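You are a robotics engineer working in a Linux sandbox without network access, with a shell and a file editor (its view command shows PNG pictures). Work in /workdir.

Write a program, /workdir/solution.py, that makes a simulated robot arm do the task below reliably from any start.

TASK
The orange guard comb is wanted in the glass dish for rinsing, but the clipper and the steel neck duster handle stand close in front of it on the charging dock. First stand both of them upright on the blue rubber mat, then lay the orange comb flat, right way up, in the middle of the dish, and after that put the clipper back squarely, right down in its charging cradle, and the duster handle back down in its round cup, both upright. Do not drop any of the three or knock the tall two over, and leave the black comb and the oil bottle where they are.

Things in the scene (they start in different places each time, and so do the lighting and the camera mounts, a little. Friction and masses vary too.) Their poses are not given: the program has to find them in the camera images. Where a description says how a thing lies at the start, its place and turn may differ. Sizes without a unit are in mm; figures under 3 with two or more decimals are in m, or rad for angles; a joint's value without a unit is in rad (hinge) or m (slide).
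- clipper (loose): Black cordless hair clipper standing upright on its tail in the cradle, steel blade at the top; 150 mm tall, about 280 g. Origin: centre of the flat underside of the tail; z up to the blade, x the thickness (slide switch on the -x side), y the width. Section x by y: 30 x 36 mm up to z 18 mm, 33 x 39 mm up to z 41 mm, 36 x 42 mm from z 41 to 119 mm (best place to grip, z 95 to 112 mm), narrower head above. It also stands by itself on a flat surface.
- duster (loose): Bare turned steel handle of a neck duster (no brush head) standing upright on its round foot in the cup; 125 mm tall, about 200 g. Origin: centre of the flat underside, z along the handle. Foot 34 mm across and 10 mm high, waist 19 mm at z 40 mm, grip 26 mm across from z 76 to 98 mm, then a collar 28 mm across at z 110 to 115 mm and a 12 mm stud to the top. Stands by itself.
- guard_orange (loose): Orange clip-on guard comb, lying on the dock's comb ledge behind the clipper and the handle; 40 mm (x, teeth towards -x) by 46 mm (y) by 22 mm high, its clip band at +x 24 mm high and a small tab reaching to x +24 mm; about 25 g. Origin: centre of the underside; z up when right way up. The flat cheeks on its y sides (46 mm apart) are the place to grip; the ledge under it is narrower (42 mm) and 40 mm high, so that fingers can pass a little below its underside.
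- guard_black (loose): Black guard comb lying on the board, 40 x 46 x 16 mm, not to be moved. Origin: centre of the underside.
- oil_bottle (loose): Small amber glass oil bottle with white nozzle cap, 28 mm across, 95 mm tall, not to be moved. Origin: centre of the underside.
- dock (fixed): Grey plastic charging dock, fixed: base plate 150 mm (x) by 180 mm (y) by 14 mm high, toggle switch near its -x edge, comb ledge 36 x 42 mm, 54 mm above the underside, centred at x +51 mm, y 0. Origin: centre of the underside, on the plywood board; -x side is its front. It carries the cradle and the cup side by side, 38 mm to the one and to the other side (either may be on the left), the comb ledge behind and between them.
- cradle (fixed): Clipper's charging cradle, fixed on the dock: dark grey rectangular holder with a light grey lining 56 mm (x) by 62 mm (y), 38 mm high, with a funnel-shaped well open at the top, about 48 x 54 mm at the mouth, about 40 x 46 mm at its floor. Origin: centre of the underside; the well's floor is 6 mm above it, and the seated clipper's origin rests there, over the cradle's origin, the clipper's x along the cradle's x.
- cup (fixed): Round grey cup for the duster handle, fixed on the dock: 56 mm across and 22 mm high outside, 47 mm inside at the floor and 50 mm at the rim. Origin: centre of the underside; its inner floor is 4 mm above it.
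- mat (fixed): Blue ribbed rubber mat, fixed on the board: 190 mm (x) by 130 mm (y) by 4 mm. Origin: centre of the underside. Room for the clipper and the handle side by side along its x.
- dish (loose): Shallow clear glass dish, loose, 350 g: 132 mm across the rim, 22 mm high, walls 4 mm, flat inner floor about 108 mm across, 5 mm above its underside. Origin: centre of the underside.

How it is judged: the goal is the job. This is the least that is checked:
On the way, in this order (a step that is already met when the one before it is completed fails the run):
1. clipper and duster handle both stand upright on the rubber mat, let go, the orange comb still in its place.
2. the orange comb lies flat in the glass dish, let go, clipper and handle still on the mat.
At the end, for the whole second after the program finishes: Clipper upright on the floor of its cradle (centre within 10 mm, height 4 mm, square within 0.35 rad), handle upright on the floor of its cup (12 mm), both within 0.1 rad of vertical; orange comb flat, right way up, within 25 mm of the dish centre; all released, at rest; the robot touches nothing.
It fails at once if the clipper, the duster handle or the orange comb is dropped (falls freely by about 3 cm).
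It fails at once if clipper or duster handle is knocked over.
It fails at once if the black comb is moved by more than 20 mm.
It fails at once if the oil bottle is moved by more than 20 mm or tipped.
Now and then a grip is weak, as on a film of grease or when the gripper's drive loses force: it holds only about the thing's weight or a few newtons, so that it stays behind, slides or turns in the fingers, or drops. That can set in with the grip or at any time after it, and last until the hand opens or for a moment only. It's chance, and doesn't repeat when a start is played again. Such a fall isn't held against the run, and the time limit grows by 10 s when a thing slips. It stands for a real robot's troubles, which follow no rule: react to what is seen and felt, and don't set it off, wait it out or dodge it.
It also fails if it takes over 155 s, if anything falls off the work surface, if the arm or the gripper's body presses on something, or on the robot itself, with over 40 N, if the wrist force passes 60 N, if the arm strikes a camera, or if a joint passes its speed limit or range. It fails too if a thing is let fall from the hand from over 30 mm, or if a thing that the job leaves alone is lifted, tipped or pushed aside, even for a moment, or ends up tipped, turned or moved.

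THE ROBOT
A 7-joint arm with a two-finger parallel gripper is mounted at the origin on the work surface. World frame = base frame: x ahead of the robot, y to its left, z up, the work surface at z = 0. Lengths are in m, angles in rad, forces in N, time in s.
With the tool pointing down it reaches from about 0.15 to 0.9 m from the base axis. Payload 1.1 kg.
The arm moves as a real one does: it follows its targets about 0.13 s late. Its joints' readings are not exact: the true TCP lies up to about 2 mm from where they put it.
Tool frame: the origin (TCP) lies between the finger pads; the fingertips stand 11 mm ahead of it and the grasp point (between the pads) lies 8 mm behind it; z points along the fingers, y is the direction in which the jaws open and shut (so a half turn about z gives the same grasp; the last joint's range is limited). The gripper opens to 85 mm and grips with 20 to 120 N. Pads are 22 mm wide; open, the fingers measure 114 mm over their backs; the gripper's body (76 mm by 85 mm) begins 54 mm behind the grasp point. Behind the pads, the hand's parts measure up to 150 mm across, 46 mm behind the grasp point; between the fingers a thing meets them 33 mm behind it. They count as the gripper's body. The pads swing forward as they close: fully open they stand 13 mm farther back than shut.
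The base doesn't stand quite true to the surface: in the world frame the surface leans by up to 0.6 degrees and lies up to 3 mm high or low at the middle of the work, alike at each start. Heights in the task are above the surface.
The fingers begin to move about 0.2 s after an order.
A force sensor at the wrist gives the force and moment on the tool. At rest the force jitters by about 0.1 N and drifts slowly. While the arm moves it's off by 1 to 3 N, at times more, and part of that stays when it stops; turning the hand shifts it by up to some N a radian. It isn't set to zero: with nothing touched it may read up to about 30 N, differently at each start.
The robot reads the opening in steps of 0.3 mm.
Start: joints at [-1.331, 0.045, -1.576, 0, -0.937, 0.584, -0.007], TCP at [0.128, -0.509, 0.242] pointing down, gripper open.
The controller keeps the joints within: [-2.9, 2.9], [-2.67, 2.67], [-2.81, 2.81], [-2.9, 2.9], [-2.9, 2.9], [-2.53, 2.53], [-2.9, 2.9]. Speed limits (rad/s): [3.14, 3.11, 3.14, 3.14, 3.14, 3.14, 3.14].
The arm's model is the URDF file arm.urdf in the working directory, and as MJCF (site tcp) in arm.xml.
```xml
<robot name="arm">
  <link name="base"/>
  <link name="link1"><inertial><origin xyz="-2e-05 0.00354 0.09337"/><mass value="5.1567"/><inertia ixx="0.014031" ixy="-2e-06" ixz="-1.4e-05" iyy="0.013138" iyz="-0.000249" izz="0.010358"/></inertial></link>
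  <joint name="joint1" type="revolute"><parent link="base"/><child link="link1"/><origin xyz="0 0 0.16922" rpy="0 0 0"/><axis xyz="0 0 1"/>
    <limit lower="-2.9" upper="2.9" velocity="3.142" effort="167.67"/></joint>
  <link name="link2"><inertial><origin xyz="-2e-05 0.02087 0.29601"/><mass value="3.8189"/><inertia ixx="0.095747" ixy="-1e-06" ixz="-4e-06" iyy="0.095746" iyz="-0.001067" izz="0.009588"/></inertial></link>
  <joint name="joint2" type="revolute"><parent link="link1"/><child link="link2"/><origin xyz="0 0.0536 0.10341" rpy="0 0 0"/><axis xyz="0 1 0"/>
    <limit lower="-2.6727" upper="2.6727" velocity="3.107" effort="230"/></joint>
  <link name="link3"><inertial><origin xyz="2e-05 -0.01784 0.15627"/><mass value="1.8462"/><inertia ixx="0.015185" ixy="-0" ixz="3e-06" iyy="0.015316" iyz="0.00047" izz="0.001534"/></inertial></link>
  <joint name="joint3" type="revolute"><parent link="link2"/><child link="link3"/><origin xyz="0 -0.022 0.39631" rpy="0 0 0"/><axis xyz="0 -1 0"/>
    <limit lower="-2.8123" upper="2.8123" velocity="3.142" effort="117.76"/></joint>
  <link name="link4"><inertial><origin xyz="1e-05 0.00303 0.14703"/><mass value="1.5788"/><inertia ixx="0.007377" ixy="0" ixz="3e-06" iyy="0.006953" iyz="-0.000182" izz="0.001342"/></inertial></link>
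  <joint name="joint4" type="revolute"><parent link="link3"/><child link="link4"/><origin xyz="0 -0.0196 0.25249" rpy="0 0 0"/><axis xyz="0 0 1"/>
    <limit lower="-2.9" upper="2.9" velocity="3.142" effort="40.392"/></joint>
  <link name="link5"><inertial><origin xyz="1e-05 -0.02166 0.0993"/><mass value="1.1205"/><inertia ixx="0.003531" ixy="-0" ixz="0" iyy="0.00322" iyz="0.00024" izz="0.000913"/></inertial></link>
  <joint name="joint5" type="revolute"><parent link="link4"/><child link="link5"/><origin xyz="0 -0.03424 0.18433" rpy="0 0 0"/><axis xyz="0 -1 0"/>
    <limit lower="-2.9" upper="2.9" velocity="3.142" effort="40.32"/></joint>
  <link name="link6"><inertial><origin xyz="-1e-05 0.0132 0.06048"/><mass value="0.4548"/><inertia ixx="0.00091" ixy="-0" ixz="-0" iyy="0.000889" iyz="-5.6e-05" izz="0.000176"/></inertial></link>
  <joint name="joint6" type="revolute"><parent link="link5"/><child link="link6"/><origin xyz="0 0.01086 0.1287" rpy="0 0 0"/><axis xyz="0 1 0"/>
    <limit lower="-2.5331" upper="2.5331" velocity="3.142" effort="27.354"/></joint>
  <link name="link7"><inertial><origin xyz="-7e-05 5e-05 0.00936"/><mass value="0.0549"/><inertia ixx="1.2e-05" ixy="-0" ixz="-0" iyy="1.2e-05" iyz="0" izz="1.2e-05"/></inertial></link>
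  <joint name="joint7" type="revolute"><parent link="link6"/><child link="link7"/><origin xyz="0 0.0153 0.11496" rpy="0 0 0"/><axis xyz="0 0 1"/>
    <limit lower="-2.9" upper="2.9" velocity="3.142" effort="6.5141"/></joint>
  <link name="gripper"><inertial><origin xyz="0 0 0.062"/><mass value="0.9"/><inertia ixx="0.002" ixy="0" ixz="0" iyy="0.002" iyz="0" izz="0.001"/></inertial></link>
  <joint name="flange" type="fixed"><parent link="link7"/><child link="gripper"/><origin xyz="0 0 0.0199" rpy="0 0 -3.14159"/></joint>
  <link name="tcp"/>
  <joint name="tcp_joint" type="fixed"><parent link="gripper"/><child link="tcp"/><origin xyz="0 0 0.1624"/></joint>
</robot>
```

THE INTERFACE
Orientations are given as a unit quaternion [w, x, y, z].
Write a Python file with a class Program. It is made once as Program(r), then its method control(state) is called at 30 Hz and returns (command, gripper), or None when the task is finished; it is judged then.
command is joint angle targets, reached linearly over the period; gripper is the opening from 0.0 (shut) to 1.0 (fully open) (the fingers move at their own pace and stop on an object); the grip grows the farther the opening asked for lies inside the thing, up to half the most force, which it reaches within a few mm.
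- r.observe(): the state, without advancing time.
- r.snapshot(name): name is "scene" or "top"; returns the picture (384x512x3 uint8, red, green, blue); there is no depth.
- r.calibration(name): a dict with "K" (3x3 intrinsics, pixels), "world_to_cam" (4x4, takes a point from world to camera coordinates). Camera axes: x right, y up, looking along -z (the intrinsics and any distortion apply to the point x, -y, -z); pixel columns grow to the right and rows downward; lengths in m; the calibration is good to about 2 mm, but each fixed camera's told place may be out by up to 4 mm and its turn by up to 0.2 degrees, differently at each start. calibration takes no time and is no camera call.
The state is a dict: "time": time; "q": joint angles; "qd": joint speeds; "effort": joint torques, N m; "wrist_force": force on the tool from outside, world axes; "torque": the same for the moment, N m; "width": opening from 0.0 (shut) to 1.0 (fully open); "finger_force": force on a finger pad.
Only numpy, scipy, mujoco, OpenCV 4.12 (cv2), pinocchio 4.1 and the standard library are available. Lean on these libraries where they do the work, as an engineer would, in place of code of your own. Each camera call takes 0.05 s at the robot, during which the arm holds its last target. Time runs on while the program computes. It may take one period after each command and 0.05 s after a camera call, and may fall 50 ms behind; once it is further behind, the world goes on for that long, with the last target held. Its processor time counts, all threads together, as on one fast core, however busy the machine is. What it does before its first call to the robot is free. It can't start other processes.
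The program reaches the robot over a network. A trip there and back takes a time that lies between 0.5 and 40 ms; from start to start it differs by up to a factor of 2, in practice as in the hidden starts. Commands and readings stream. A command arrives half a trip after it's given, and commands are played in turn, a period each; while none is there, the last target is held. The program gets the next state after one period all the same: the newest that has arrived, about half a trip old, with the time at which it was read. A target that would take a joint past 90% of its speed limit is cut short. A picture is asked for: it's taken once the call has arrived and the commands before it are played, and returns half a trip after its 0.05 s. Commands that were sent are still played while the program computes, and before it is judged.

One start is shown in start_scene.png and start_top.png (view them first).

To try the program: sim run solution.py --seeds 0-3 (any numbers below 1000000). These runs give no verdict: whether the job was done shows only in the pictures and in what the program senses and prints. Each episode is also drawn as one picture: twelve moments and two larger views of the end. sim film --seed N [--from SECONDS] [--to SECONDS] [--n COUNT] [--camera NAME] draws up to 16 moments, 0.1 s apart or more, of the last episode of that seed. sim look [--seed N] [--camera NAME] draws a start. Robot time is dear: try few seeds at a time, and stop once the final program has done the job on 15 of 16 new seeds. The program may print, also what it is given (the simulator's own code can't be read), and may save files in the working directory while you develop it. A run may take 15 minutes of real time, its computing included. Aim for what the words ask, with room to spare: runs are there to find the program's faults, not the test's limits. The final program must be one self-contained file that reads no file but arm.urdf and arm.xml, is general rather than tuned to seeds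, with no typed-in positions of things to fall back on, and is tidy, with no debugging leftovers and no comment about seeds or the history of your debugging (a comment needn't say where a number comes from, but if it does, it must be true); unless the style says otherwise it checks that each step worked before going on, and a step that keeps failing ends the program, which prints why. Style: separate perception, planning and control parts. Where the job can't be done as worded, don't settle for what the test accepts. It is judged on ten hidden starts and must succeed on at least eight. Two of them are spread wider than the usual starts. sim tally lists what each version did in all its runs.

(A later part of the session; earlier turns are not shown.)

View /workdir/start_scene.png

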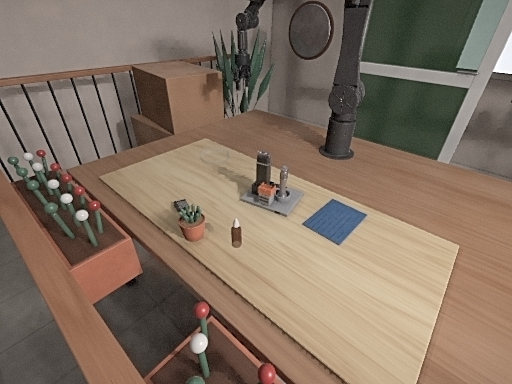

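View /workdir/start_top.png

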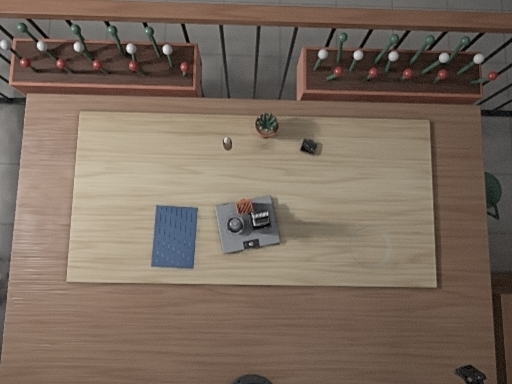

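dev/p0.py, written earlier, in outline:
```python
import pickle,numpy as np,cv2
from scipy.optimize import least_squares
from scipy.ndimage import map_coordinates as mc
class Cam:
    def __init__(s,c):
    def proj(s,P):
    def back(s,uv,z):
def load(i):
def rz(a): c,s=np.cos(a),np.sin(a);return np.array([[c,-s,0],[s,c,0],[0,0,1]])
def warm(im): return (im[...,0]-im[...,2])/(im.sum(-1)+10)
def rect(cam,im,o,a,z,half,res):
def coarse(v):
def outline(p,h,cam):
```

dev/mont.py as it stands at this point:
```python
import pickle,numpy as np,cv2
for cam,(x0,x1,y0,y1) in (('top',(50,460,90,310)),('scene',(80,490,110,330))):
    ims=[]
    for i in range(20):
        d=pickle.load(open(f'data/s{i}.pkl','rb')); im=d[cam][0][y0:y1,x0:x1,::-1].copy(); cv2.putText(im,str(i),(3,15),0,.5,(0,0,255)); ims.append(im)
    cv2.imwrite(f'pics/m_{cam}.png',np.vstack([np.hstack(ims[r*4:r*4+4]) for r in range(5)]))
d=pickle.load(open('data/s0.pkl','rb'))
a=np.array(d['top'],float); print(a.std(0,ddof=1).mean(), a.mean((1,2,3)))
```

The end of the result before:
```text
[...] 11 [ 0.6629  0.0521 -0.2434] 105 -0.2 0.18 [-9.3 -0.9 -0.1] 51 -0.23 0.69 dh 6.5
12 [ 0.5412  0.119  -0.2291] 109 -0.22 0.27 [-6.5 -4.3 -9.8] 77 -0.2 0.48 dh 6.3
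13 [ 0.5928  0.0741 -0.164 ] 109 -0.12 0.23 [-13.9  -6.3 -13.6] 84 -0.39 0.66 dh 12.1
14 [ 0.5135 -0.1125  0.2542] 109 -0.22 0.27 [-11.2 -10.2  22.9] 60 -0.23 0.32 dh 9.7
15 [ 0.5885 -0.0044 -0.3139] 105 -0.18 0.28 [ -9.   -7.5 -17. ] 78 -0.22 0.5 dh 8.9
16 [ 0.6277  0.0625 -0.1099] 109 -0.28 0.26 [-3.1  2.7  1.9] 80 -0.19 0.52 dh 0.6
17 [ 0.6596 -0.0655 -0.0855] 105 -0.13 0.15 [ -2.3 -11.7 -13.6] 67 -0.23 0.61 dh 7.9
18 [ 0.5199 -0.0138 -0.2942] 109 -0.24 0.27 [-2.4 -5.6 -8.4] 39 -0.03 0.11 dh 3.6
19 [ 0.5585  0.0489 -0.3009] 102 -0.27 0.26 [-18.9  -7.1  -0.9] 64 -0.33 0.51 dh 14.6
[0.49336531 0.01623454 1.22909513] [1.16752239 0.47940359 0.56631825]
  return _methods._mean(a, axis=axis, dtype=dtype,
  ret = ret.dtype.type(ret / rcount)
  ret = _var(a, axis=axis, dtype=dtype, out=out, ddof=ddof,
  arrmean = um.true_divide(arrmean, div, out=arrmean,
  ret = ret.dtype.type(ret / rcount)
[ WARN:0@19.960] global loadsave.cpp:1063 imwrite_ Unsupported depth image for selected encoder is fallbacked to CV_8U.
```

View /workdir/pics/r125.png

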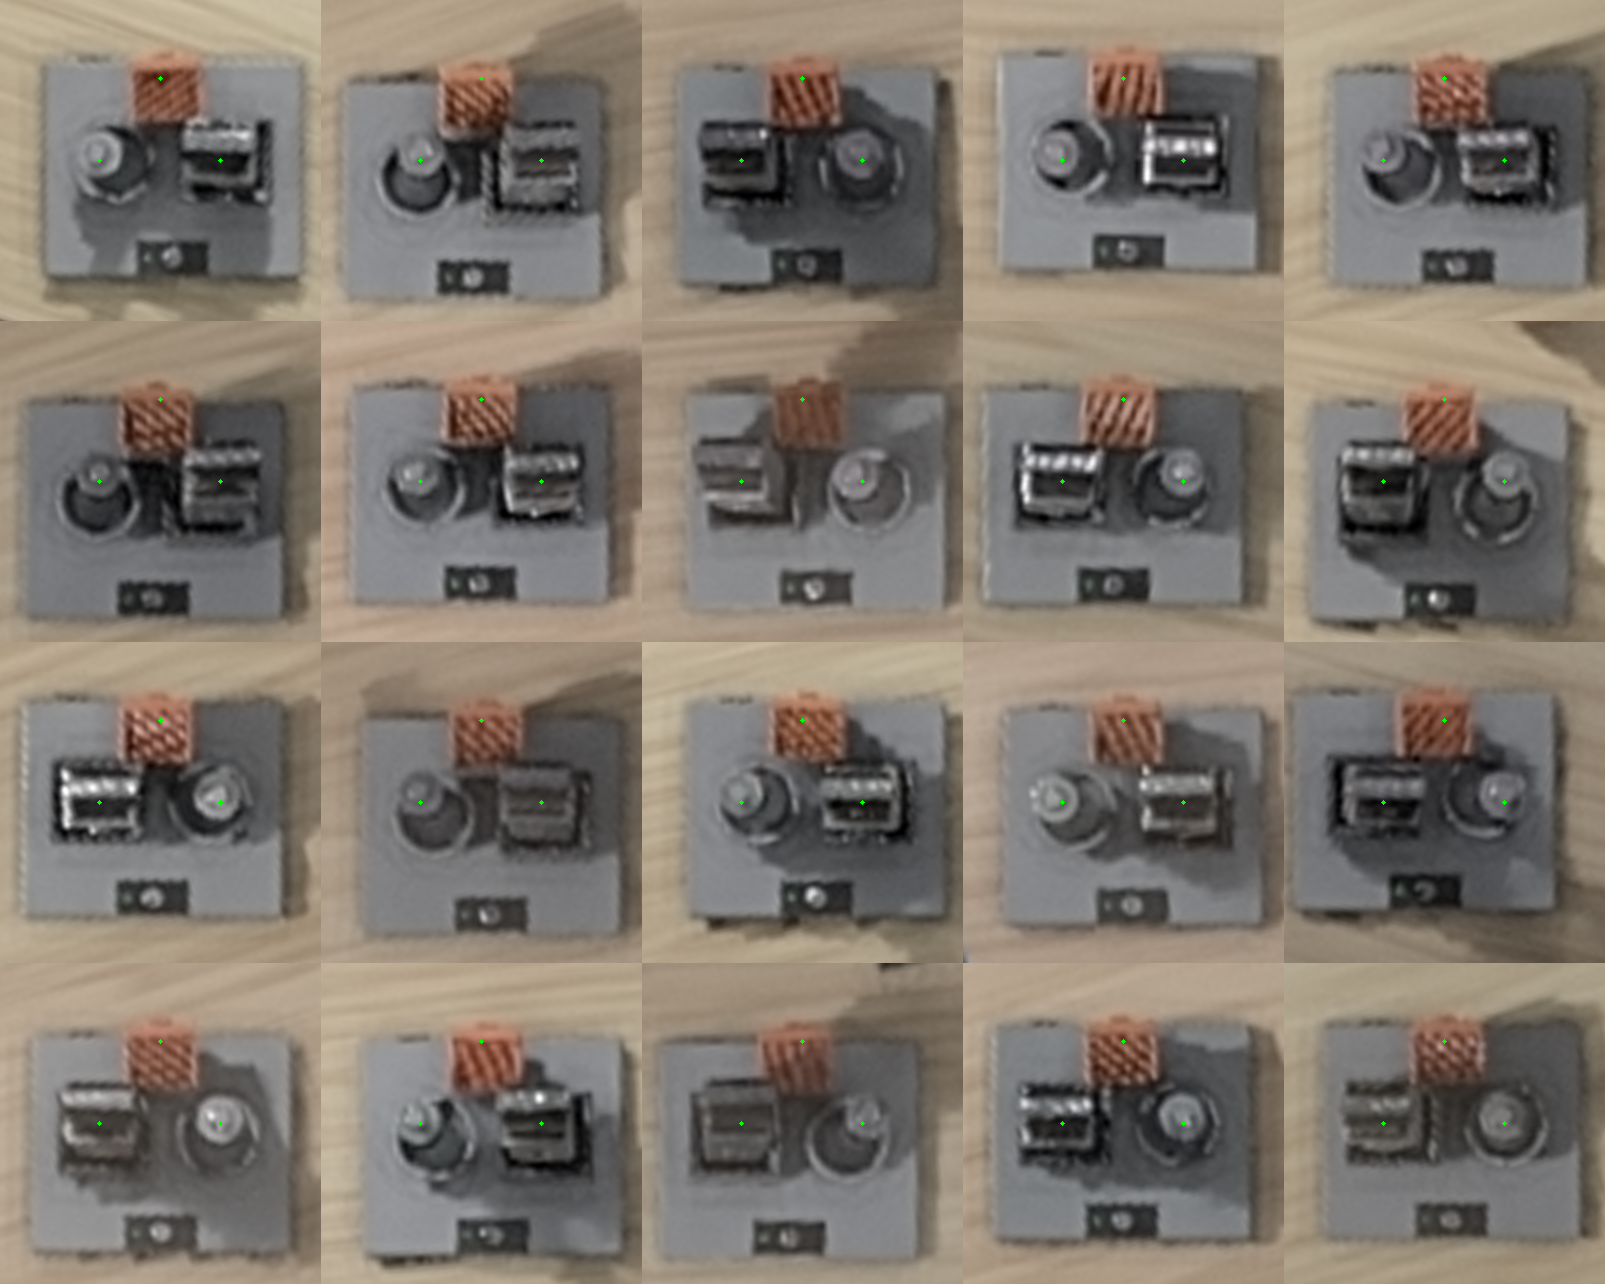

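```bash
cd /workdir; cat > dev/p1.py <<'E'
from p0 import *
h=.018;V=[load(i) for i in range(20)];out=[]
for v in V:
    out.append(fit(*v['top'],coarse(v),h)[0])
np.save('data/docks.npy',out)
side=[-1,-1,1,-1,-1,-1,-1,1,1,1,1,-1,-1,-1,1,1,-1,1,1,1]
rows=[]
for s in(-1,1):
    r=[]
    for z in(.036,.052,.076,.135):
        m=np.mean([rect(*V[i]['top'],out[i],out[i][2],h+z,.1,.0005) for i in range(20) if side[i]==s],0).clip(0,255)
        m=(m*1.4).clip(0,255).astype(np.uint8)
        for y in(-38,38):
            c=(int(200+y*2),200);cv2.circle(m,c,2,(0,255,0),-1)
            if y*s>0 and z==.036:cv2.circle(m,c,56,(0,255,0),1)
            if y*s>0 and z==.135:cv2.circle(m,c,28,(0,255,0),1)
            if y*s<0 and z==.052:cv2.rectangle(m,(c[0]-62,200-56),(c[0]+62,256),(0,255,0),1)
            if y*s<0 and z==.135:cv2.rectangle(m,(c[0]-42,200-36),(c[0]+42,236),(0,255,0),1)
        if z==.076:cv2.rectangle(m,(200-46,98-40),(246,138),(0,255,0),1)
        r.append(m)
    rows.append(np.hstack(r))
cv2.imwrite('pics/avg.png',np.vstack(rows)[...,::-1])
rows=[]
for i,uv in((0,(137,255)),(3,(168,247)),(5,(386,240)),(11,(375,232)),(15,(338,233)),(17,(402,229))):
    p=V[i]['top'][0].back(uv,h+.02);r=[]
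    for n in('top','scene'):
        m=rect(*V[i][n],p,0,h+.022,.1,.00075);r.append(((m-m.mean((0,1)))*4+128).clip(0,255).astype(np.uint8))
    rows.append(np.vstack(r))
cv2.imwrite('pics/dish.png',np.hstack(rows)[...,::-1])
E
python dev/p1.py
```

View /workdir/pics/avg.png

View /workdir/pics/dish.png

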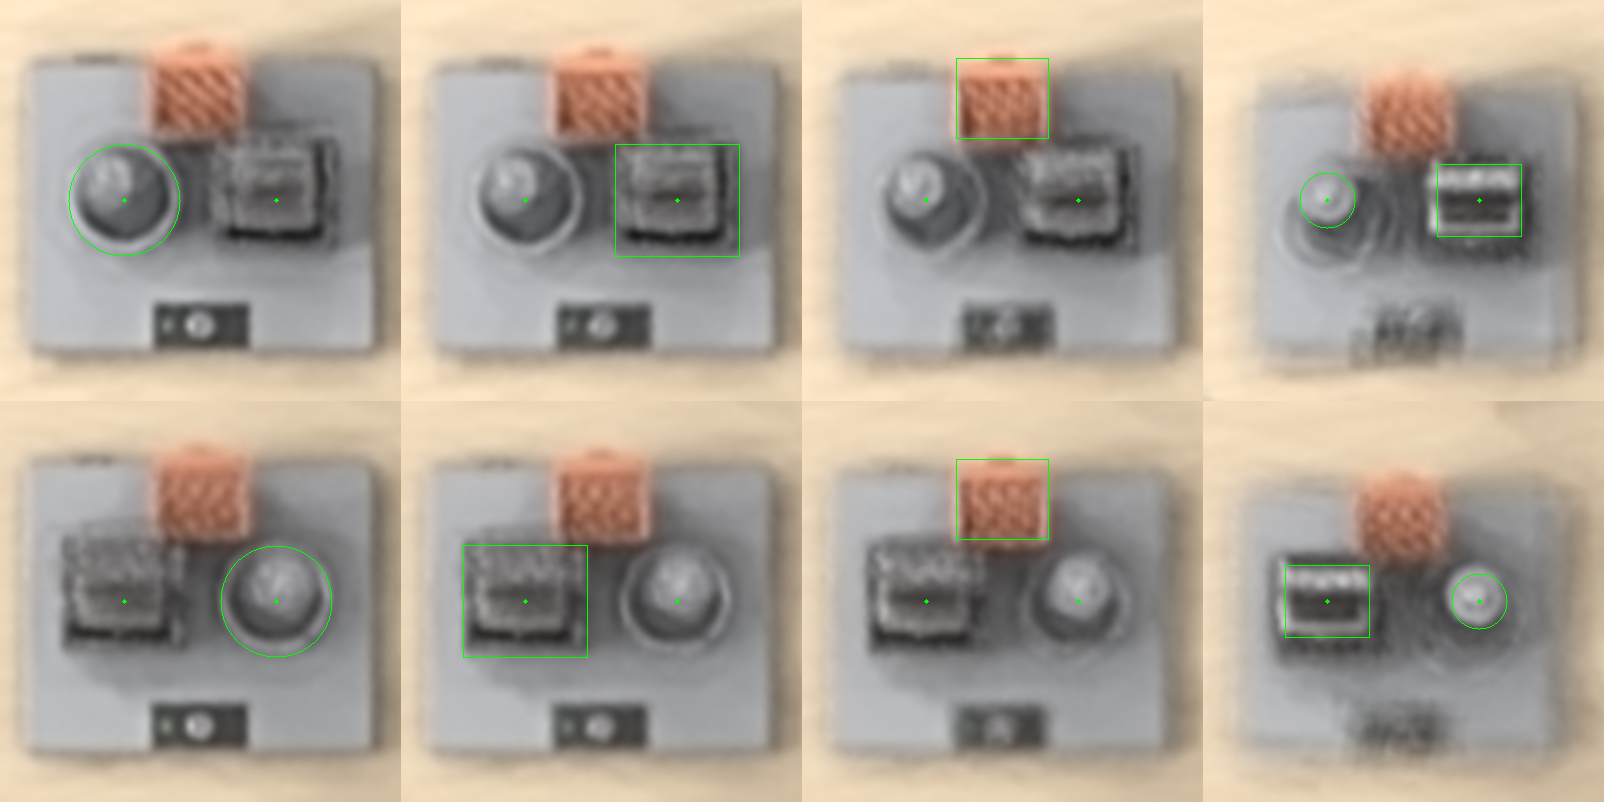

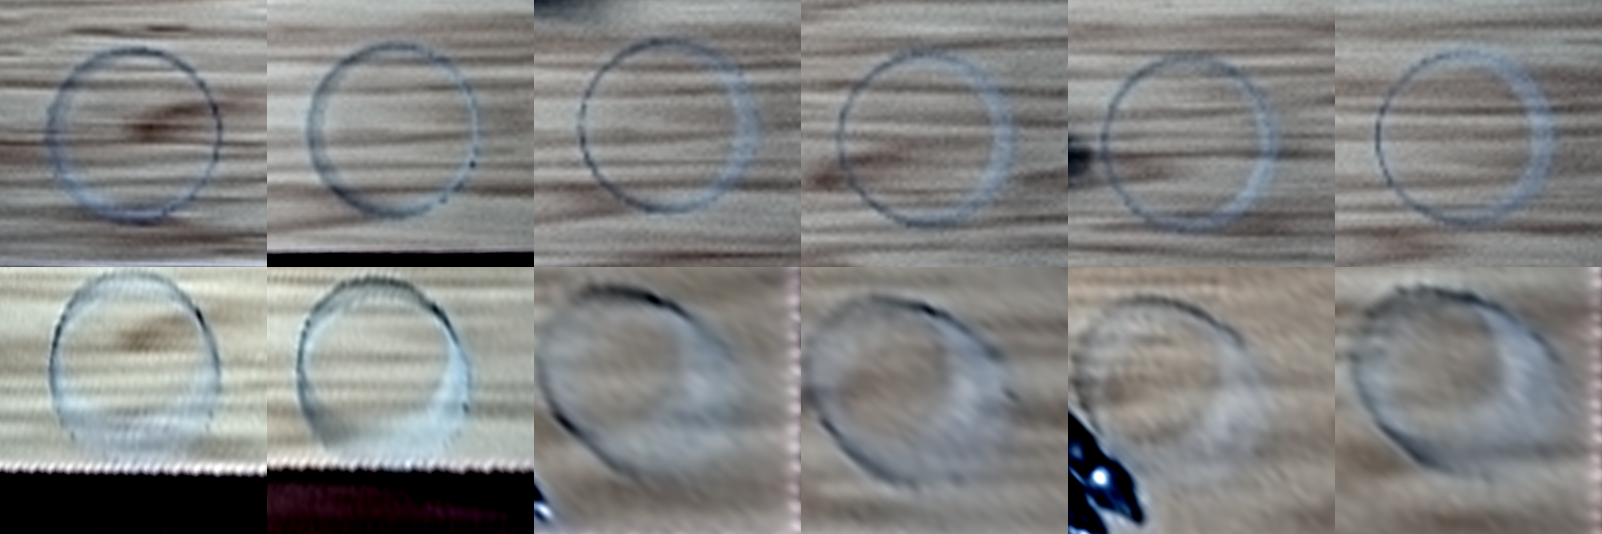

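```bash
cd /workdir; cat > dev/percep.py <<'E'
# ================================================================ perception


def turn(yaw):
    """Rotation matrix about the vertical."""
    c, s = np.cos(yaw), np.sin(yaw)
    return np.array([[c, -s, 0.0], [s, c, 0.0], [0.0, 0.0, 1.0]])


def wrap(angle, period=2 * np.pi):
    return (angle + period / 2) % period - period / 2


@dataclass
class Frame:
    """A place in the world and a turn about the vertical."""
    origin: np.ndarray
    yaw: float = 0.0

    def at(self, x, y, z):
        return self.origin + turn(self.yaw) @ (x, y, z)

    def local(self, point):
        return (point - self.origin) @ turn(self.yaw)


class View:
    """One camera's picture (the mean of a few shots) with its geometry."""

    def __init__(self, calibration, shots):
        pose = np.diag([1.0, -1.0, -1.0]) @ np.asarray(calibration["world_to_cam"])[:3]
        self.matrix = np.asarray(calibration["K"]) @ pose[:, :3]
        self.centre = -pose[:, :3].T @ pose[:, 3]
        self.rgb = np.mean(shots, axis=0, dtype=np.float32)
        red, green, blue = np.moveaxis(self.rgb, -1, 0)
        self.total = red + green + blue + 10
        # Colour ratios, which shadows leave nearly unchanged.
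        self.warmth = (red - blue) / self.total
        self.redness = (red - green) / self.total

    def project(self, points):
        p = (points - self.centre) @ self.matrix.T
        return p[..., :2] / p[..., 2:]

    def on_plane(self, pixels, z):
        """World points at height z that are seen at these pixels."""
        pixels = np.asarray(pixels, float)
        rays = np.concatenate([pixels, np.ones_like(pixels[..., :1])], -1) @ np.linalg.inv(self.matrix).T
        return self.centre + rays * (z - self.centre[2]) / rays[..., 2:]

    def sample(self, image, points):
        uv = self.project(points)
        return map_coordinates(image, [uv[..., 1], uv[..., 0]], order=1, mode="nearest")


def find_rectangle(view, mask, size, z):
    """Frame of the blob in the mask that best matches a rectangle of this size (x, y)."""
    kernel = np.ones((5, 5), np.uint8)
    mask = cv2.morphologyEx(mask.astype(np.uint8), cv2.MORPH_CLOSE, kernel)
    mask = cv2.morphologyEx(mask, cv2.MORPH_OPEN, kernel)
    best, least = None, 0.05
    for contour in cv2.findContours(mask, cv2.RETR_LIST, cv2.CHAIN_APPROX_NONE)[0]:
        points = view.on_plane(contour[:, 0], z)[:, :2].astype(np.float32)
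        centre, sides, degrees = cv2.minAreaRect(points * 1000)
        for quarter, (a, b) in enumerate((sides, sides[::-1])):
            misfit = abs(a / 1000 - size[0]) + abs(b / 1000 - size[1])
            if misfit < least:
                least = misfit
                best = Frame(np.r_[np.array(centre) / 1000, z], wrap(np.radians(degrees + 90 * quarter), np.pi))
    return best


def plate_outline(view, x, y, z, yaw):
    """Pixels on the outline of the dock's plate, and the outward normals there."""
    half = np.array(DOCK_SIZE[:2]) / 2
    rotation, centre = turn(yaw), np.array([x, y, z])
    pixels, normals = [], []
    for axis, sign in ((0, 1), (0, -1), (1, 1), (1, -1)):
        outward, along = sign * rotation[:, axis], rotation[:, 1 - axis]
        middle = centre + half[axis] * outward
        if (view.centre - middle) @ outward < 0:
            middle = middle + (0, 0, DOCK_SIZE[2])
        edge = view.project(middle + np.linspace(-0.9, 0.9, 30)[:, None] * half[1 - axis] * along)
        normal = (edge[-1] - edge[0])[::-1] * (1, -1)
        normal *= np.sign(normal @ (edge[0] - view.project(centre))) / np.linalg.norm(normal)
        pixels.append(edge)
        normals.append(np.tile(normal, (len(edge), 1)))
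    return np.vstack(pixels), np.vstack(normals)


def refine_dock(view, dock):
    """Fit the plate's outline to the grey-to-wood edge, at the given height; None if it is not seen."""
    z = dock.origin[2]
    guess = np.array([*dock.origin[:2], dock.yaw])
    steps = np.arange(-4, 4.01, 0.25)
    for _ in range(4):
        pixels, normals = plate_outline(view, *guess[:2], z, guess[2])
        lines = pixels[:, None] + normals[:, None] * steps[:, None]
        profile = map_coordinates(view.warmth, [lines[..., 1], lines[..., 0]], order=1, mode="nearest")
        grey, wood = profile[:, :5].mean(1), profile[:, -5:].mean(1)
        clean = (grey < 0.04) & (wood - grey > 0.04) & (wood < 0.2)
        if clean.sum() < 25:
            return None
        share = (profile[clean] - grey[clean, None]) / (wood - grey)[clean, None]
        shift = steps[-1] + 0.125 - 0.25 * np.clip(share, -0.2, 1.2).sum(1)
        edge = pixels[clean] + normals[clean] * shift[:, None]

        def misfit(p):
            model = plate_outline(view, *p[:2], z, p[2])[0][clean]
            return ((model - edge) * normals[clean]).sum(1) + p[3]

        guess = least_squares(misfit, np.r_[guess, 0.0], loss="soft_l1", f_scale=0.3,
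                              x_scale=[1e-3, 1e-3, 1e-2, 0.3], max_nfev=8).x[:3]
    return Frame(np.r_[guess[:2], z], guess[2])


def find_dish(view, z, near):
    """Centre of the glass dish: the ring of its rim is bluer than the wood on both sides."""
    step, reach = 0.002, 0.62
    axis = np.arange(-reach, reach, step)
    xs, ys = np.meshgrid(near[0] + axis[np.abs(axis) < 0.4], near[1] + axis, indexing="ij")
    grid = np.stack([xs, ys, np.full_like(xs, z + DISH_HEIGHT)], -1)
    warmth = cv2.GaussianBlur(view.sample(view.warmth, grid), (0, 0), 1.0)
    usual = cv2.medianBlur(np.clip(warmth * 1000, 0, 255).astype(np.uint8), 21) / np.float32(1000)
    wood = (usual > 0.04) & (np.abs(warmth - usual) < 0.03)
    score = np.zeros_like(warmth)

    def shifted(image, radius, angle):
        offset = -np.round(radius / step * np.array([np.cos(angle), np.sin(angle)])).astype(int)
        return np.roll(image, offset, (0, 1))

    warmth[~wood] = np.nan
    angles = np.linspace(0, 2 * np.pi, 48, endpoint=False)
    for angle in angles:
        inner, rim, outer = (shifted(warmth, DISH_RADIUS + d, angle) for d in (-0.014, -0.003, 0.005))
        score += np.nan_to_num(np.clip(np.minimum(inner, outer) - rim, -0.004, 0.008), nan=-0.002)
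    score = cv2.GaussianBlur(score / len(angles), (0, 0), 0.8)
    peak = np.unravel_index(np.argmax(score), score.shape)
    rest = score[np.hypot(xs - xs[peak], ys - ys[peak]) > 0.03].max()
    return np.array([xs[peak], ys[peak], z]), score[peak], rest
E
cat > dev/head.py <<'E'
from dataclasses import dataclass
import cv2, mujoco, numpy as np
from scipy.ndimage import map_coordinates
from scipy.optimize import least_squares
DOCK_SIZE=(.15,.18,.014); DISH_HEIGHT=.022; DISH_RADIUS=.066; MAT_SIZE=(.19,.13,.004)
E
cat > dev/t1.py <<'E'
exec(open('dev/head.py').read()+open('dev/percep.py').read())
import pickle,time
for i in range(20):
    d=pickle.load(open(f'data/s{i}.pkl','rb'));t=time.process_time()
    top,sc=(View(d[n+'_cal'],d[n]) for n in('top','scene'))
    w=cv2.GaussianBlur(top.warmth,(0,0),.7)
    k=find_rectangle(top,(w<.04)&(w>-.07),DOCK_SIZE,.018);m=find_rectangle(top,w<-.04,MAT_SIZE,.022)
    a=refine_dock(top,k);b=refine_dock(sc,a)
    t1=time.process_time();c=find_dish(top,.018,a.origin)
    print(i,a.origin.round(3),round(a.yaw,2),None if b is None else((a.local(b.origin)*1e3).round(1),round(b.yaw-a.yaw,3)),m.origin.round(3),round(m.yaw,2),c[0].round(3),'%.4f %.4f'%c[1:],'%.2f %.2f'%(t1-t,time.process_time()-t1))
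E
python dev/t1.py
```

```text
0 [0.484 0.124 0.018] 0.32 (array([ 7.2, -5.1,  0. ]), np.float64(0.012)) [ 0.496 -0.34   0.022] -0.2 [0.456 0.372 0.018] 0.0027 0.0005 0.20 0.42
1 [ 0.63  -0.098  0.018] -0.34 (array([-9.2, -4. ,  0. ]), np.float64(0.007)) [0.473 0.419 0.022] 0.11 [ 0.434 -0.248  0.018] 0.0032 0.0005 0.21 0.30
2 [0.57  0.054 0.018] -0.15 (array([1.6, 0.4, 0. ]), np.float64(0.001)) [ 0.49  -0.248  0.022] 0.22 [0.536 0.344 0.018] 0.0012 0.0008 0.21 0.23
3 [0.487 0.061 0.018] 0.06 (array([-3.4,  5.5,  0. ]), np.float64(-0.012)) [ 0.477 -0.318  0.022] -0.28 [0.449 0.295 0.018] 0.0026 0.0004 0.19 0.26
4 [0.593 0.077 0.018] -0.29 (array([-0.8,  6.2,  0. ]), np.float64(0.013)) [0.481 0.302 0.022] -0.09 [ 0.449 -0.337  0.018] 0.0027 0.0010 0.20 0.28
5 [ 0.632 -0.047  0.018] -0.28 (array([-5.5,  8.5,  0. ]), np.float64(-0.011)) [0.553 0.366 0.022] -0.23 [ 0.506 -0.409  0.018] 0.0023 0.0014 0.12 0.16
6 [ 0.539 -0.004  0.018] -0.19 (array([-4.1,  5.6,  0. ]), np.float64(-0.0)) [0.491 0.31  0.022] 0.07 [ 0.451 -0.214  0.018] 0.0037 0.0008 0.12 0.18
7 [0.631 0.097 0.018] -0.08 (array([5.1, 6.1, 0. ]), np.float64(-0.019)) [0.51  0.37  0.022] -0.21 [ 0.533 -0.277  0.018] 0.0041 0.0009 0.17 0.18
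8 [ 0.599 -0.014  0.018] 0.2 (array([-3. ,  4.8,  0. ]), np.float64(-0.017)) [0.521 0.303 0.022] 0.06 [ 0.553 -0.342  0.018] 0.0033 0.0007 0.13 0.18
9 [0.652 0.023 0.018] 0.19 (array([-4.3,  4.7,  0. ]), np.float64(0.004)) [0.54  0.343 0.022] 0.25 [ 0.51  -0.347  0.018] 0.0022 0.0008 0.12 0.14
10 [ 0.488 -0.044  0.018] -0.33 (array([1.4, 4.5, 0. ]), np.float64(-0.008)) [0.5   0.239 0.022] 0.22 [ 0.43  -0.33   0.018] 0.0033 0.0010 0.20 0.23
11 [0.661 0.052 0.018] -0.24 (array([-0.5,  9.9,  0. ]), np.float64(0.006)) [0.48  0.349 0.022] -0.11 [ 0.497 -0.374  0.018] 0.0036 0.0007 0.13 0.15
12 [0.541 0.119 0.018] -0.23 (array([4.7, 4.8, 0. ]), np.float64(-0.009)) [0.505 0.375 0.022] -0.06 [ 0.481 -0.237  0.018] 0.0028 0.0010 0.19 0.21
13 [0.592 0.074 0.018] -0.16 (array([-4.9,  1.6,  0. ]), np.float64(-0.024)) [0.514 0.272 0.022] 0.28 [ 0.446 -0.338  0.018] 0.0038 0.0008 0.20 0.23
14 [ 0.514 -0.111  0.018] 0.25 (array([ 1.5, -0.8,  0. ]), np.float64(0.007)) [ 0.473 -0.369  0.022] -0.2 [0.428 0.327 0.018] 0.0029 0.0008 0.20 0.25
15 [ 0.587 -0.004  0.018] -0.31 (array([2.8, 2.8, 0. ]), np.float64(-0.01)) [0.48  0.353 0.022] -0.15 [ 0.497 -0.222  0.018] 0.0037 0.0004 0.20 0.22
16 [0.626 0.063 0.018] -0.11 (array([ 7.3, 12.3,  0. ]), np.float64(-0.005)) [0.482 0.34  0.022] 0.11 [ 0.466 -0.369  0.018] 0.0044 0.0005 0.19 0.23
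17 [ 0.658 -0.065  0.018] -0.09 (array([ 7.9, -0.9,  0. ]), np.float64(0.004)) [0.465 0.273 0.022] -0.08 [ 0.52  -0.419  0.018] 0.0043 0.0007 0.19 0.22
18 [ 0.519 -0.013  0.018] -0.29 (array([0.8, 8.8, 0. ]), np.float64(-0.016)) [0.476 0.352 0.022] 0.06 [ 0.447 -0.403  0.018] 0.0027 0.0005 0.20 0.23
19 [0.558 0.049 0.018] -0.3 (array([-5.4,  0.4,  0. ]), np.float64(0.001)) [ 0.467 -0.299  0.022] -0.07 [0.52  0.301 0.018] 0.0005 0.0003 0.19 0.23
```

```bash
cd /workdir; cat > dev/t2.py <<'E'
exec(open('dev/head.py').read()+open('dev/percep.py').read())
import pickle,time
R=[]
for i,c in((2,(.536,.344)),(19,(.52,.301)),(5,(.506,-.409)),(9,(.51,-.347)),(14,(.428,.327)),(17,(.52,-.419))):
    d=pickle.load(open(f'data/s{i}.pkl','rb'));top=View(d['top_cal'],d['top'])
    a=np.arange(-.1,.1,.00075);x,y=np.meshgrid(c[0]-a,c[1]-a,indexing='ij');g=np.stack([x,y,0*x+.04],-1)
    r=[]
    for im,k in((top.warmth,6000),(np.log(top.total),1500),(top.redness,6000),(np.log(top.rgb[...,0]),1500)):
        m=top.sample(im,g);r.append(((m-np.median(m))*k+128).clip(0,255).astype(np.uint8))
    R.append(np.vstack(r))
cv2.imwrite('pics/dish.png',np.hstack(R))
E
python dev/t2.py
```

View /workdir/pics/dish.png

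```text
/workdir/dev/t2.py:8: RuntimeWarning: divide by zero encountered in log
  for im,k in((top.warmth,6000),(np.log(top.total),1500),(top.redness,6000),(np.log(top.rgb[...,0]),1500)):
```

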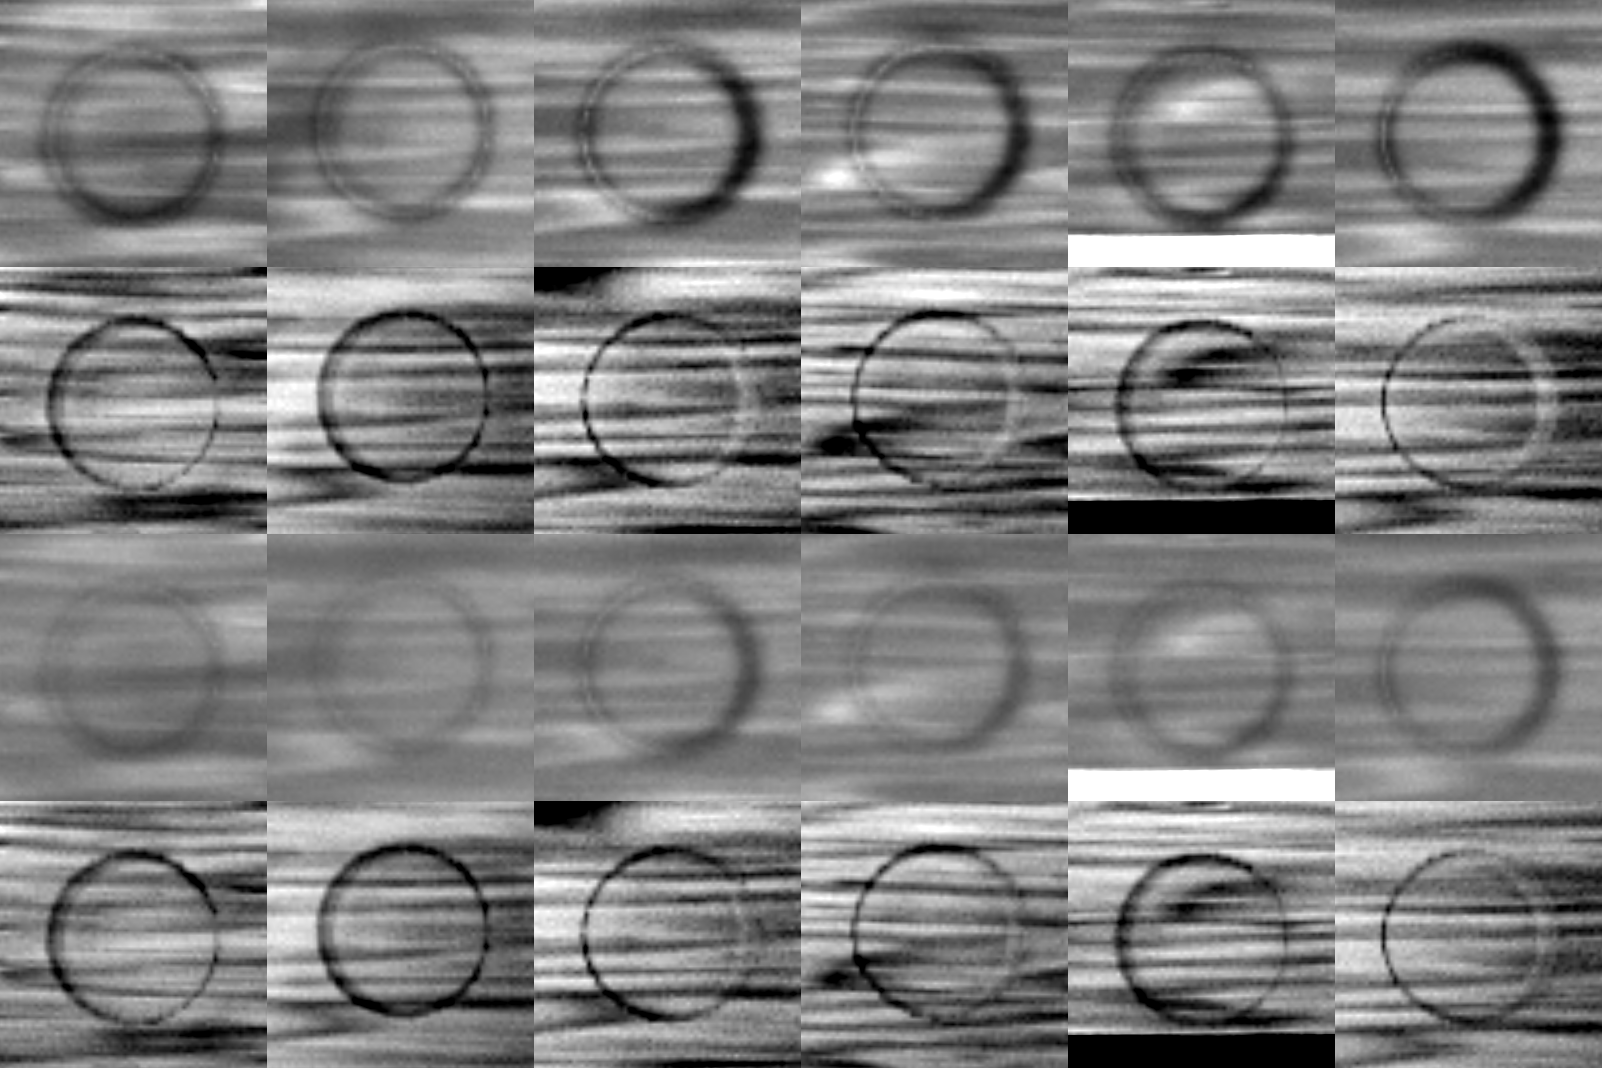

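```bash
cd /workdir; python - <<'E'
s=open('dev/percep.py').read()
s=s[:s.index('def find_dish')]+'''def find_dish(view, z, near):
    """Centre of the glass dish, by the ring that its wall draws on the wood; None if there is no clear one."""
    step = 0.002
    xs, ys = np.meshgrid(near[0] + np.arange(-0.4, 0.3, step), near[1] + np.arange(-0.8, 0.8, step), indexing="ij")
    grid = np.stack([xs, ys, np.full_like(xs, z + DISH_HEIGHT)], -1)
    # Grain is darker and warmer than the wood around it and cancels in this sum; glass is darker or bluer.
    tone = cv2.GaussianBlur(view.sample(np.log(view.total) + 5 * view.warmth, grid), (0, 0), 0.8)
    warmth = view.sample(view.warmth, grid)
    tone[warmth < 0.03] = np.nan

    def shifted(radius, angle):
        offset = np.round(radius / step * np.array([np.cos(angle), np.sin(angle)])).astype(int)
        return np.roll(tone, -offset, (0, 1))

    angles = np.linspace(0, 2 * np.pi, 48, endpoint=False)
    score = np.zeros_like(tone)
    for angle in angles:
        inner, rim, outer = (shifted(DISH_RADIUS + d, angle) for d in (-0.016, -0.003, 0.006))
        score += np.nan_to_num(np.clip(np.minimum(inner, outer) - rim, -0.02, 0.04), nan=-0.01)
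    score = cv2.GaussianBlur(score / len(angles), (0, 0), 0.8)
    peak = np.unravel_index(np.argmax(score), score.shape)
    rest = score[np.hypot(xs - xs[peak], ys - ys[peak]) > 0.03].max()
    return np.array([xs[peak], ys[peak], z]), score[peak], rest
'''
open('dev/percep.py','w').write(s)
E
python dev/t1.py | awk '{print $1,$(NF-6),$(NF-5),$(NF-4),$(NF-3),$(NF-2),$NF}'
cat > dev/control.py <<'E'
# ================================================================ control


def tool_rotation(yaw, pitch):
    """Tool pointing down with its x axis at this yaw, then swung by pitch about the jaws' axis."""
    c, s = np.cos(pitch), np.sin(pitch)
    return turn(yaw) @ np.array([[c, 0, s], [0, 1, 0], [-s, 0, c]]) @ np.diag([1.0, -1.0, -1.0])


def hand_pose(point, yaw, pitch=0.0):
    """Pose of the hand: grasp point x, y, z, then yaw and pitch."""
    return np.array([*point, yaw, pitch])


class Kinematics:
    def __init__(self):
        self.model = mujoco.MjModel.from_xml_path("arm.xml")
        self.data = mujoco.MjData(self.model)
        self.site = self.model.site("tcp").id
        self.limits = self.model.jnt_range[:, 1] - 0.05

    def forward(self, q):
        """Grasp point and tool rotation."""
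        self.data.qpos[:] = q
        mujoco.mj_kinematics(self.model, self.data)
        rotation = self.data.site_xmat[self.site].reshape(3, 3).copy()
        return self.data.site_xpos[self.site] - GRASP_BEHIND_TCP * rotation[:, 2], rotation

    def inverse(self, pose, q):
        """Joints near q for the pose. The spare freedom keeps the forearm unrolled and the wrist bent."""
        goal, q = tool_rotation(*pose[3:]), q.copy()
        jacobian = np.zeros((6, 7))
        for i in range(4):
            point, rotation = self.forward(q)
            mujoco.mj_comPos(self.model, self.data)
            mujoco.mj_jac(self.model, self.data, jacobian[:3], jacobian[3:], point,
                          self.model.site_bodyid[self.site])
            error = np.r_[pose[:3] - point, cv2.Rodrigues(goal @ rotation.T)[0].ravel()]
            inverse = jacobian.T @ np.linalg.inv(jacobian @ jacobian.T + 1e-5 * np.eye(6))
            posture = np.zeros(7)
            if i == 0:
                posture[4:6] = 0.03 * (q[4] + q[5] + 0.3) * -1
            q += inverse @ error + posture - inverse @ (jacobian @ posture)
        return np.clip(q, -self.limits, self.limits)


class Arm:
    """Motion primitives. Each is a generator that yields once per control period."""

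    def __init__(self, state):
        self.kinematics = Kinematics()
        self.state = state
        self.q = np.array(state["q"], float)
        point, rotation = self.kinematics.forward(self.q)
        self.pose = hand_pose(point, np.arctan2(rotation[1, 0], rotation[0, 0]))
        # The hand's yaw with the last joint at zero, less the base joint's angle.
        self.yaw_datum = self.pose[3] - self.q[0] + self.q[6]
        self.opening = MAX_OPENING

    @property
    def width(self):
        return self.state["width"] * MAX_OPENING

    @property
    def force(self):
        return np.asarray(self.state["wrist_force"])

    @property
    def point(self):
        return self.kinematics.forward(self.state["q"])[0]

    def neutral_yaw(self, point):
        """The yaw at which the last joint is in the middle of its range when the hand is at this point."""
        return self.yaw_datum + np.arctan2(point[1], point[0])

    def command(self, pose):
        self.pose = np.array(pose, float)
        self.q = self.kinematics.inverse(self.pose, self.q)

    def wait(self, seconds):
        for _ in range(round(seconds / PERIOD)):
            yield

    def mean_force(self, seconds=0.2):
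        readings = []
        for _ in self.wait(seconds):
            yield
            readings.append(self.force)
        return np.mean(readings, axis=0)

    def move(self, *poses, speed=0.3, overlap=0.25):
        """Minimum-jerk legs through the poses, overlapping a little to round the corners."""
        start = self.pose
        legs = np.diff([start, *poses], axis=0)
        lengths = np.linalg.norm(legs[:, :3], axis=1)
        times = np.max([lengths / speed, np.sqrt(5.8 * lengths / ACCELERATION),
                        np.abs(legs[:, 3:]).max(1) / TURN_SPEED, np.full(len(legs), 0.1)], axis=0)
        begins = np.r_[0, np.cumsum(times[:-1] - overlap * np.minimum(times[:-1], times[1:]))]
        for t in np.arange(PERIOD, begins[-1] + times[-1] + PERIOD, PERIOD):
            s = np.clip((t - begins) / times, 0, 1)
            self.command(start + (s ** 3 * (10 - 15 * s + 6 * s * s)) @ legs)
            yield

    def touch(self, direction, distance, speed=0.01, threshold=4.0):
        """Creep until something pushes back; returns where the grasp point was then, or None."""
        yield from self.wait(0.2)
        zero = yield from self.mean_force()
        step = np.r_[direction, 0, 0] * speed * PERIOD
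        for _ in range(round(distance / (speed * PERIOD))):
            self.command(self.pose + step)
            yield
            if (zero - self.force) @ direction > threshold:
                contact = self.point
                self.command(np.r_[contact, self.pose[3:]])
                return contact
        return None

    def set_fingers(self, opening, speed=0.1):
        while self.opening != opening:
            self.opening = float(np.clip(opening, self.opening - speed * PERIOD, self.opening + speed * PERIOD))
            yield
        yield from self.wait(0.5)
E
cat > dev/exp1.py <<'E'
exec(open('/workdir/dev/head.py').read()+open('/workdir/dev/percep.py').read()+open('/workdir/dev/control.py').read())
import pickle,time
PERIOD=1/30;MAX_OPENING=.085;GRASP_BEHIND_TCP=.008;ACCELERATION=1.2;TURN_SPEED=1.0
class Program:
    def __init__(s,r):
        s.r=r;s.arm=None;s.log=[];s.tag='';s.pics=[];s.info={}
    def look(s,n=2):
        o=[]
        for c in('top','scene'):
            sh=[s.r.snapshot(c) for _ in range(n)];o.append(View(s.r.calibration(c),sh));s.pics.append((s.tag,c,s.r.calibration(c),sh))
        return o
    def job(s):
        a=s.arm;home=a.pose.copy();top,sc=s.look(4)
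        w=cv2.GaussianBlur(top.warmth,(0,0),.7)
        k=find_rectangle(top,(w<.04)&(w>-.07),DOCK_SIZE,.018);mat=find_rectangle(top,w<-.04,MAT_SIZE,.022)
        d=refine_dock(top,k);b=refine_dock(sc,d);dish=find_dish(top,.018,d.origin)[0]
        g=np.array([[x,y,.04] for x in np.linspace(-.025,.025,9) for y in np.linspace(-.025,.025,9)])
        lum=[sc.sample(sc.total,np.array([d.at(x,sg*.038+y,z) for x in(-.005,.005) for y in(-.005,.005) for z in np.linspace(.1,.13,6)])).mean() for sg in(1,-1)]
        side=1 if lum[0]<lum[1] else -1;print('lum',lum,'yaw0',home,a.yaw_datum)
        def near(y,p): n=a.neutral_yaw(p);return n+wrap(y-n,np.pi)
        y0=near(d.yaw,d.origin);H=.25
        def over(p,y): return hand_pose((p[0],p[1],H),y)
        s.tag='probe';a.opening=0
        p=d.at(-.073,-side*.058,.014+.019+.012)
        yield from a.move(over(p,y0),hand_pose(p,y0))
        s.tag='tz';c=yield from a.touch(np.array([0,0,-1.]),.03);yield from a.wait(.3);h=c[2]-.019-.014
        d.origin[2]=h;d=refine_dock(top,d);b=refine_dock(sc,d);s.tag='probe'
        yield from a.move(a.pose+[0,0,.005,0,0],hand_pose(d.at(-.098,-side*.058,.038),y0),hand_pose(d.at(-.098,-side*.058,.026),y0))
        s.tag='tx';c=yield from a.touch(turn(d.yaw)[:,0],.025);yield from a.wait(.3);ex=d.local(c)[0]+.086;s.tag='probe'
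        ms=np.sign(d.local(mat.origin)[1]);y1=near(d.yaw+np.pi/2,d.origin)
        yield from a.move(hand_pose(d.at(-.11,-side*.058,.04),y0),hand_pose(d.at(-.11,ms*.113,.04),y1),hand_pose(d.at(-.062,ms*.113,.04),y1),hand_pose(d.at(-.062,ms*.113,.027),y1))
        s.tag='ty';c=yield from a.touch(-ms*turn(d.yaw)[:,1],.025);yield from a.wait(.3);ey=d.local(c)[1]-ms*.101;s.tag='probe'
        print('h',h,'true-top',ex,ey,'scene-top',None if b is None else (d.local(b.origin),b.yaw-d.yaw),'ms',ms)
        yield from a.move(hand_pose(d.at(-.07,ms*.125,.03),y1),over(d.at(-.07,ms*.125,.03),y1))
        d=Frame(d.at(ex,ey,0),d.yaw);mat.origin[2]=h+.004;dish[2]=h+.005
        s.info=dict(d=(d.origin,d.yaw),mat=(mat.origin,mat.yaw),dish=dish,side=side)
        def tr(name,p,y,q,y2,g,w,lift):
            s.tag=name+' go';a.opening=w+.028;p=p+[0,0,g];q=q+[0,0,g]
            yield from a.move(over(a.pose,a.pose[3]),over(p,y),hand_pose(p+[0,0,.03],y));yield from a.move(hand_pose(p,y),speed=.06)
            yield from a.wait(.3);f0=yield from a.mean_force();s.tag=name+' close'
            yield from a.set_fingers(w-.012,.05);f1=yield from a.mean_force();s.tag=name+' lift'
            Z=h+lift+g
            yield from a.move(hand_pose((*p[:2],Z),y),speed=.1);yield from a.wait(.2);f2=yield from a.mean_force();s.tag=name+' carry'
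            print(name,'w',a.width,a.state['finger_force'],(f1-f0).round(1),(f2-f0).round(1))
            yield from a.move(hand_pose((*q[:2],Z),y2));s.tag=name+' lower'
            yield from a.move(hand_pose(q+[0,0,.007],y2),speed=.06);s.tag=name+' touch'
            c=yield from a.touch(np.array([0,0,-1.]),.02);print(' dz',c-q);yield from a.wait(.2);s.tag=name+' open'
            yield from a.set_fingers(w+.025,.05);s.tag=name+' leave'
            yield from a.move(over(q,y2));yield from a.wait(.2);s.look(1)
        yd=near(d.yaw+np.pi/2,d.origin);ym=near(mat.yaw,mat.origin)
        A,B=mat.at(.048,0,0),mat.at(-.048,0,0);C,D=d.at(0,side*.038,.02),d.at(0,-side*.038,.018)
        yield from tr('clip',C,yd,A,ym,.119,.036,.16)
        yield from tr('dust',D,yd,B,ym,.094,.026,.1)
        yield from tr('comb',d.at(.051,0,.054),y0,dish,y0,.021,.046,.1)
        yield from tr('dust2',B,ym,D,yd,.094,.026,.1)
        yield from tr('clip2',A,ym,C,yd,.119,.036,.16)
    def control(s,st):
        if s.arm is None: s.arm=Arm(st);s.g=s.job()
        s.arm.state=st
        try: next(s.g)
        except Exception as e:
            print('end',repr(e));pickle.dump((s.log,s.pics,s.info),open('/workdir/data/e1_%d.pkl'%(time.time_ns()//10**6%10**7),'wb'));return None
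        s.log.append((s.tag,st,s.arm.pose.copy(),s.arm.point,s.arm.opening))
        return s.arm.q,s.arm.opening/MAX_OPENING
E
time sim run dev/exp1.py --seeds 0
```

```text
0 [0.452 0.372 0.018] 0.0344 0.0063 0.43
1 0.432 -0.25 0.018] 0.0345 0.0101 0.60
2 [0.534 0.342 0.018] 0.0348 0.0101 0.31
3 [0.447 0.293 0.018] 0.0352 0.0064 0.18
4 0.451 -0.339 0.018] 0.0363 0.0078 0.34
5 0.506 -0.411 0.018] 0.0342 0.0073 0.20
6 0.453 -0.216 0.018] 0.0317 0.0083 0.51
7 0.533 -0.279 0.018] 0.0363 0.0076 0.34
8 0.555 -0.344 0.018] 0.0310 0.0092 0.30
9 0.512 -0.349 0.018] 0.0332 0.0079 0.30
10 0.43 -0.332 0.018] 0.0325 0.0072 0.31
11 0.499 -0.376 0.018] 0.0335 0.0078 0.22
12 0.479 -0.239 0.018] 0.0367 0.0067 0.31
13 0.444 -0.34 0.018] 0.0353 0.0079 0.31
14 [0.426 0.325 0.018] 0.0343 0.0086 0.22
15 0.495 -0.224 0.018] 0.0330 0.0077 0.27
16 0.466 -0.371 0.018] 0.0350 0.0078 0.31
17 0.518 -0.419 0.018] 0.0345 0.0074 0.31
18 0.447 -0.405 0.018] 0.0344 0.0094 0.31
19 [0.524 0.297 0.018] 0.0371 0.0081 0.31
seed 0: ran (83.97 s, 0.34 s of it while the program computed)
  peaks (forces smoothed over 0.04 s; joint_speed as a share of its limit): {'wrist_N': 13.93, 'joint_speed': 0.66}
  printed:
    lum [np.float32(345.4359), np.float32(268.37695)] yaw0 [ 0.12816969 -0.50871367  0.24959582 -1.32404411  0.        ] -6.53733494837723e-06
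    h 0.014782899262059975 true-top -0.00300338425709519 -0.00361713688865975 scene-top (array([-0.01105891, -0.00770881,  0.        ]), np.float64(0.009185398585366211)) ms 1.0
    clip w 0.034605152224824354 59.74124014377594 [-0.9 -0.2 13.8] [ 0.2  0.  -2.4]
     dz [-1.50659022e-05 -6.03705212e-05 -5.30896964e-03]
    dust w 0.024811241217798593 58.69915862189032 [-0.  -0.1  0.1] [ 0.3 -0.1 -2.6]
     dz [ 7.71116848e-05  4.73790445e-05 -4.26474825e-03]
    comb w 0.044399063231850125 61.049641566351056 [-1.7  0.4 10.6] [ 0.1  0.  -0.2]
     dz [-1.74372130e-04  8.63895202e-05  2.39865937e-03]
    dust2 w 0.02513770491803279 58.87369433614367 [-0.5 -1.2  6.7] [ 0.  -0.2 -2.4]
     dz [ 0.0001003  -0.00014222  0.0033732 ]
    clip2 w 0.034278688524590165 59.78688061237335 [-1.  -1.  12.6] [-0.   0.5 -3.2]
     dz [ 3.13910865e-04 -5.54849469e-05  5.00105797e-03]
    end StopIteration()
seed 0 drawn, picture: /workdir/pics/film_21_0.png
1 run

real	2m40.872s
user	0m0.064s
sys	0m0.009s
```

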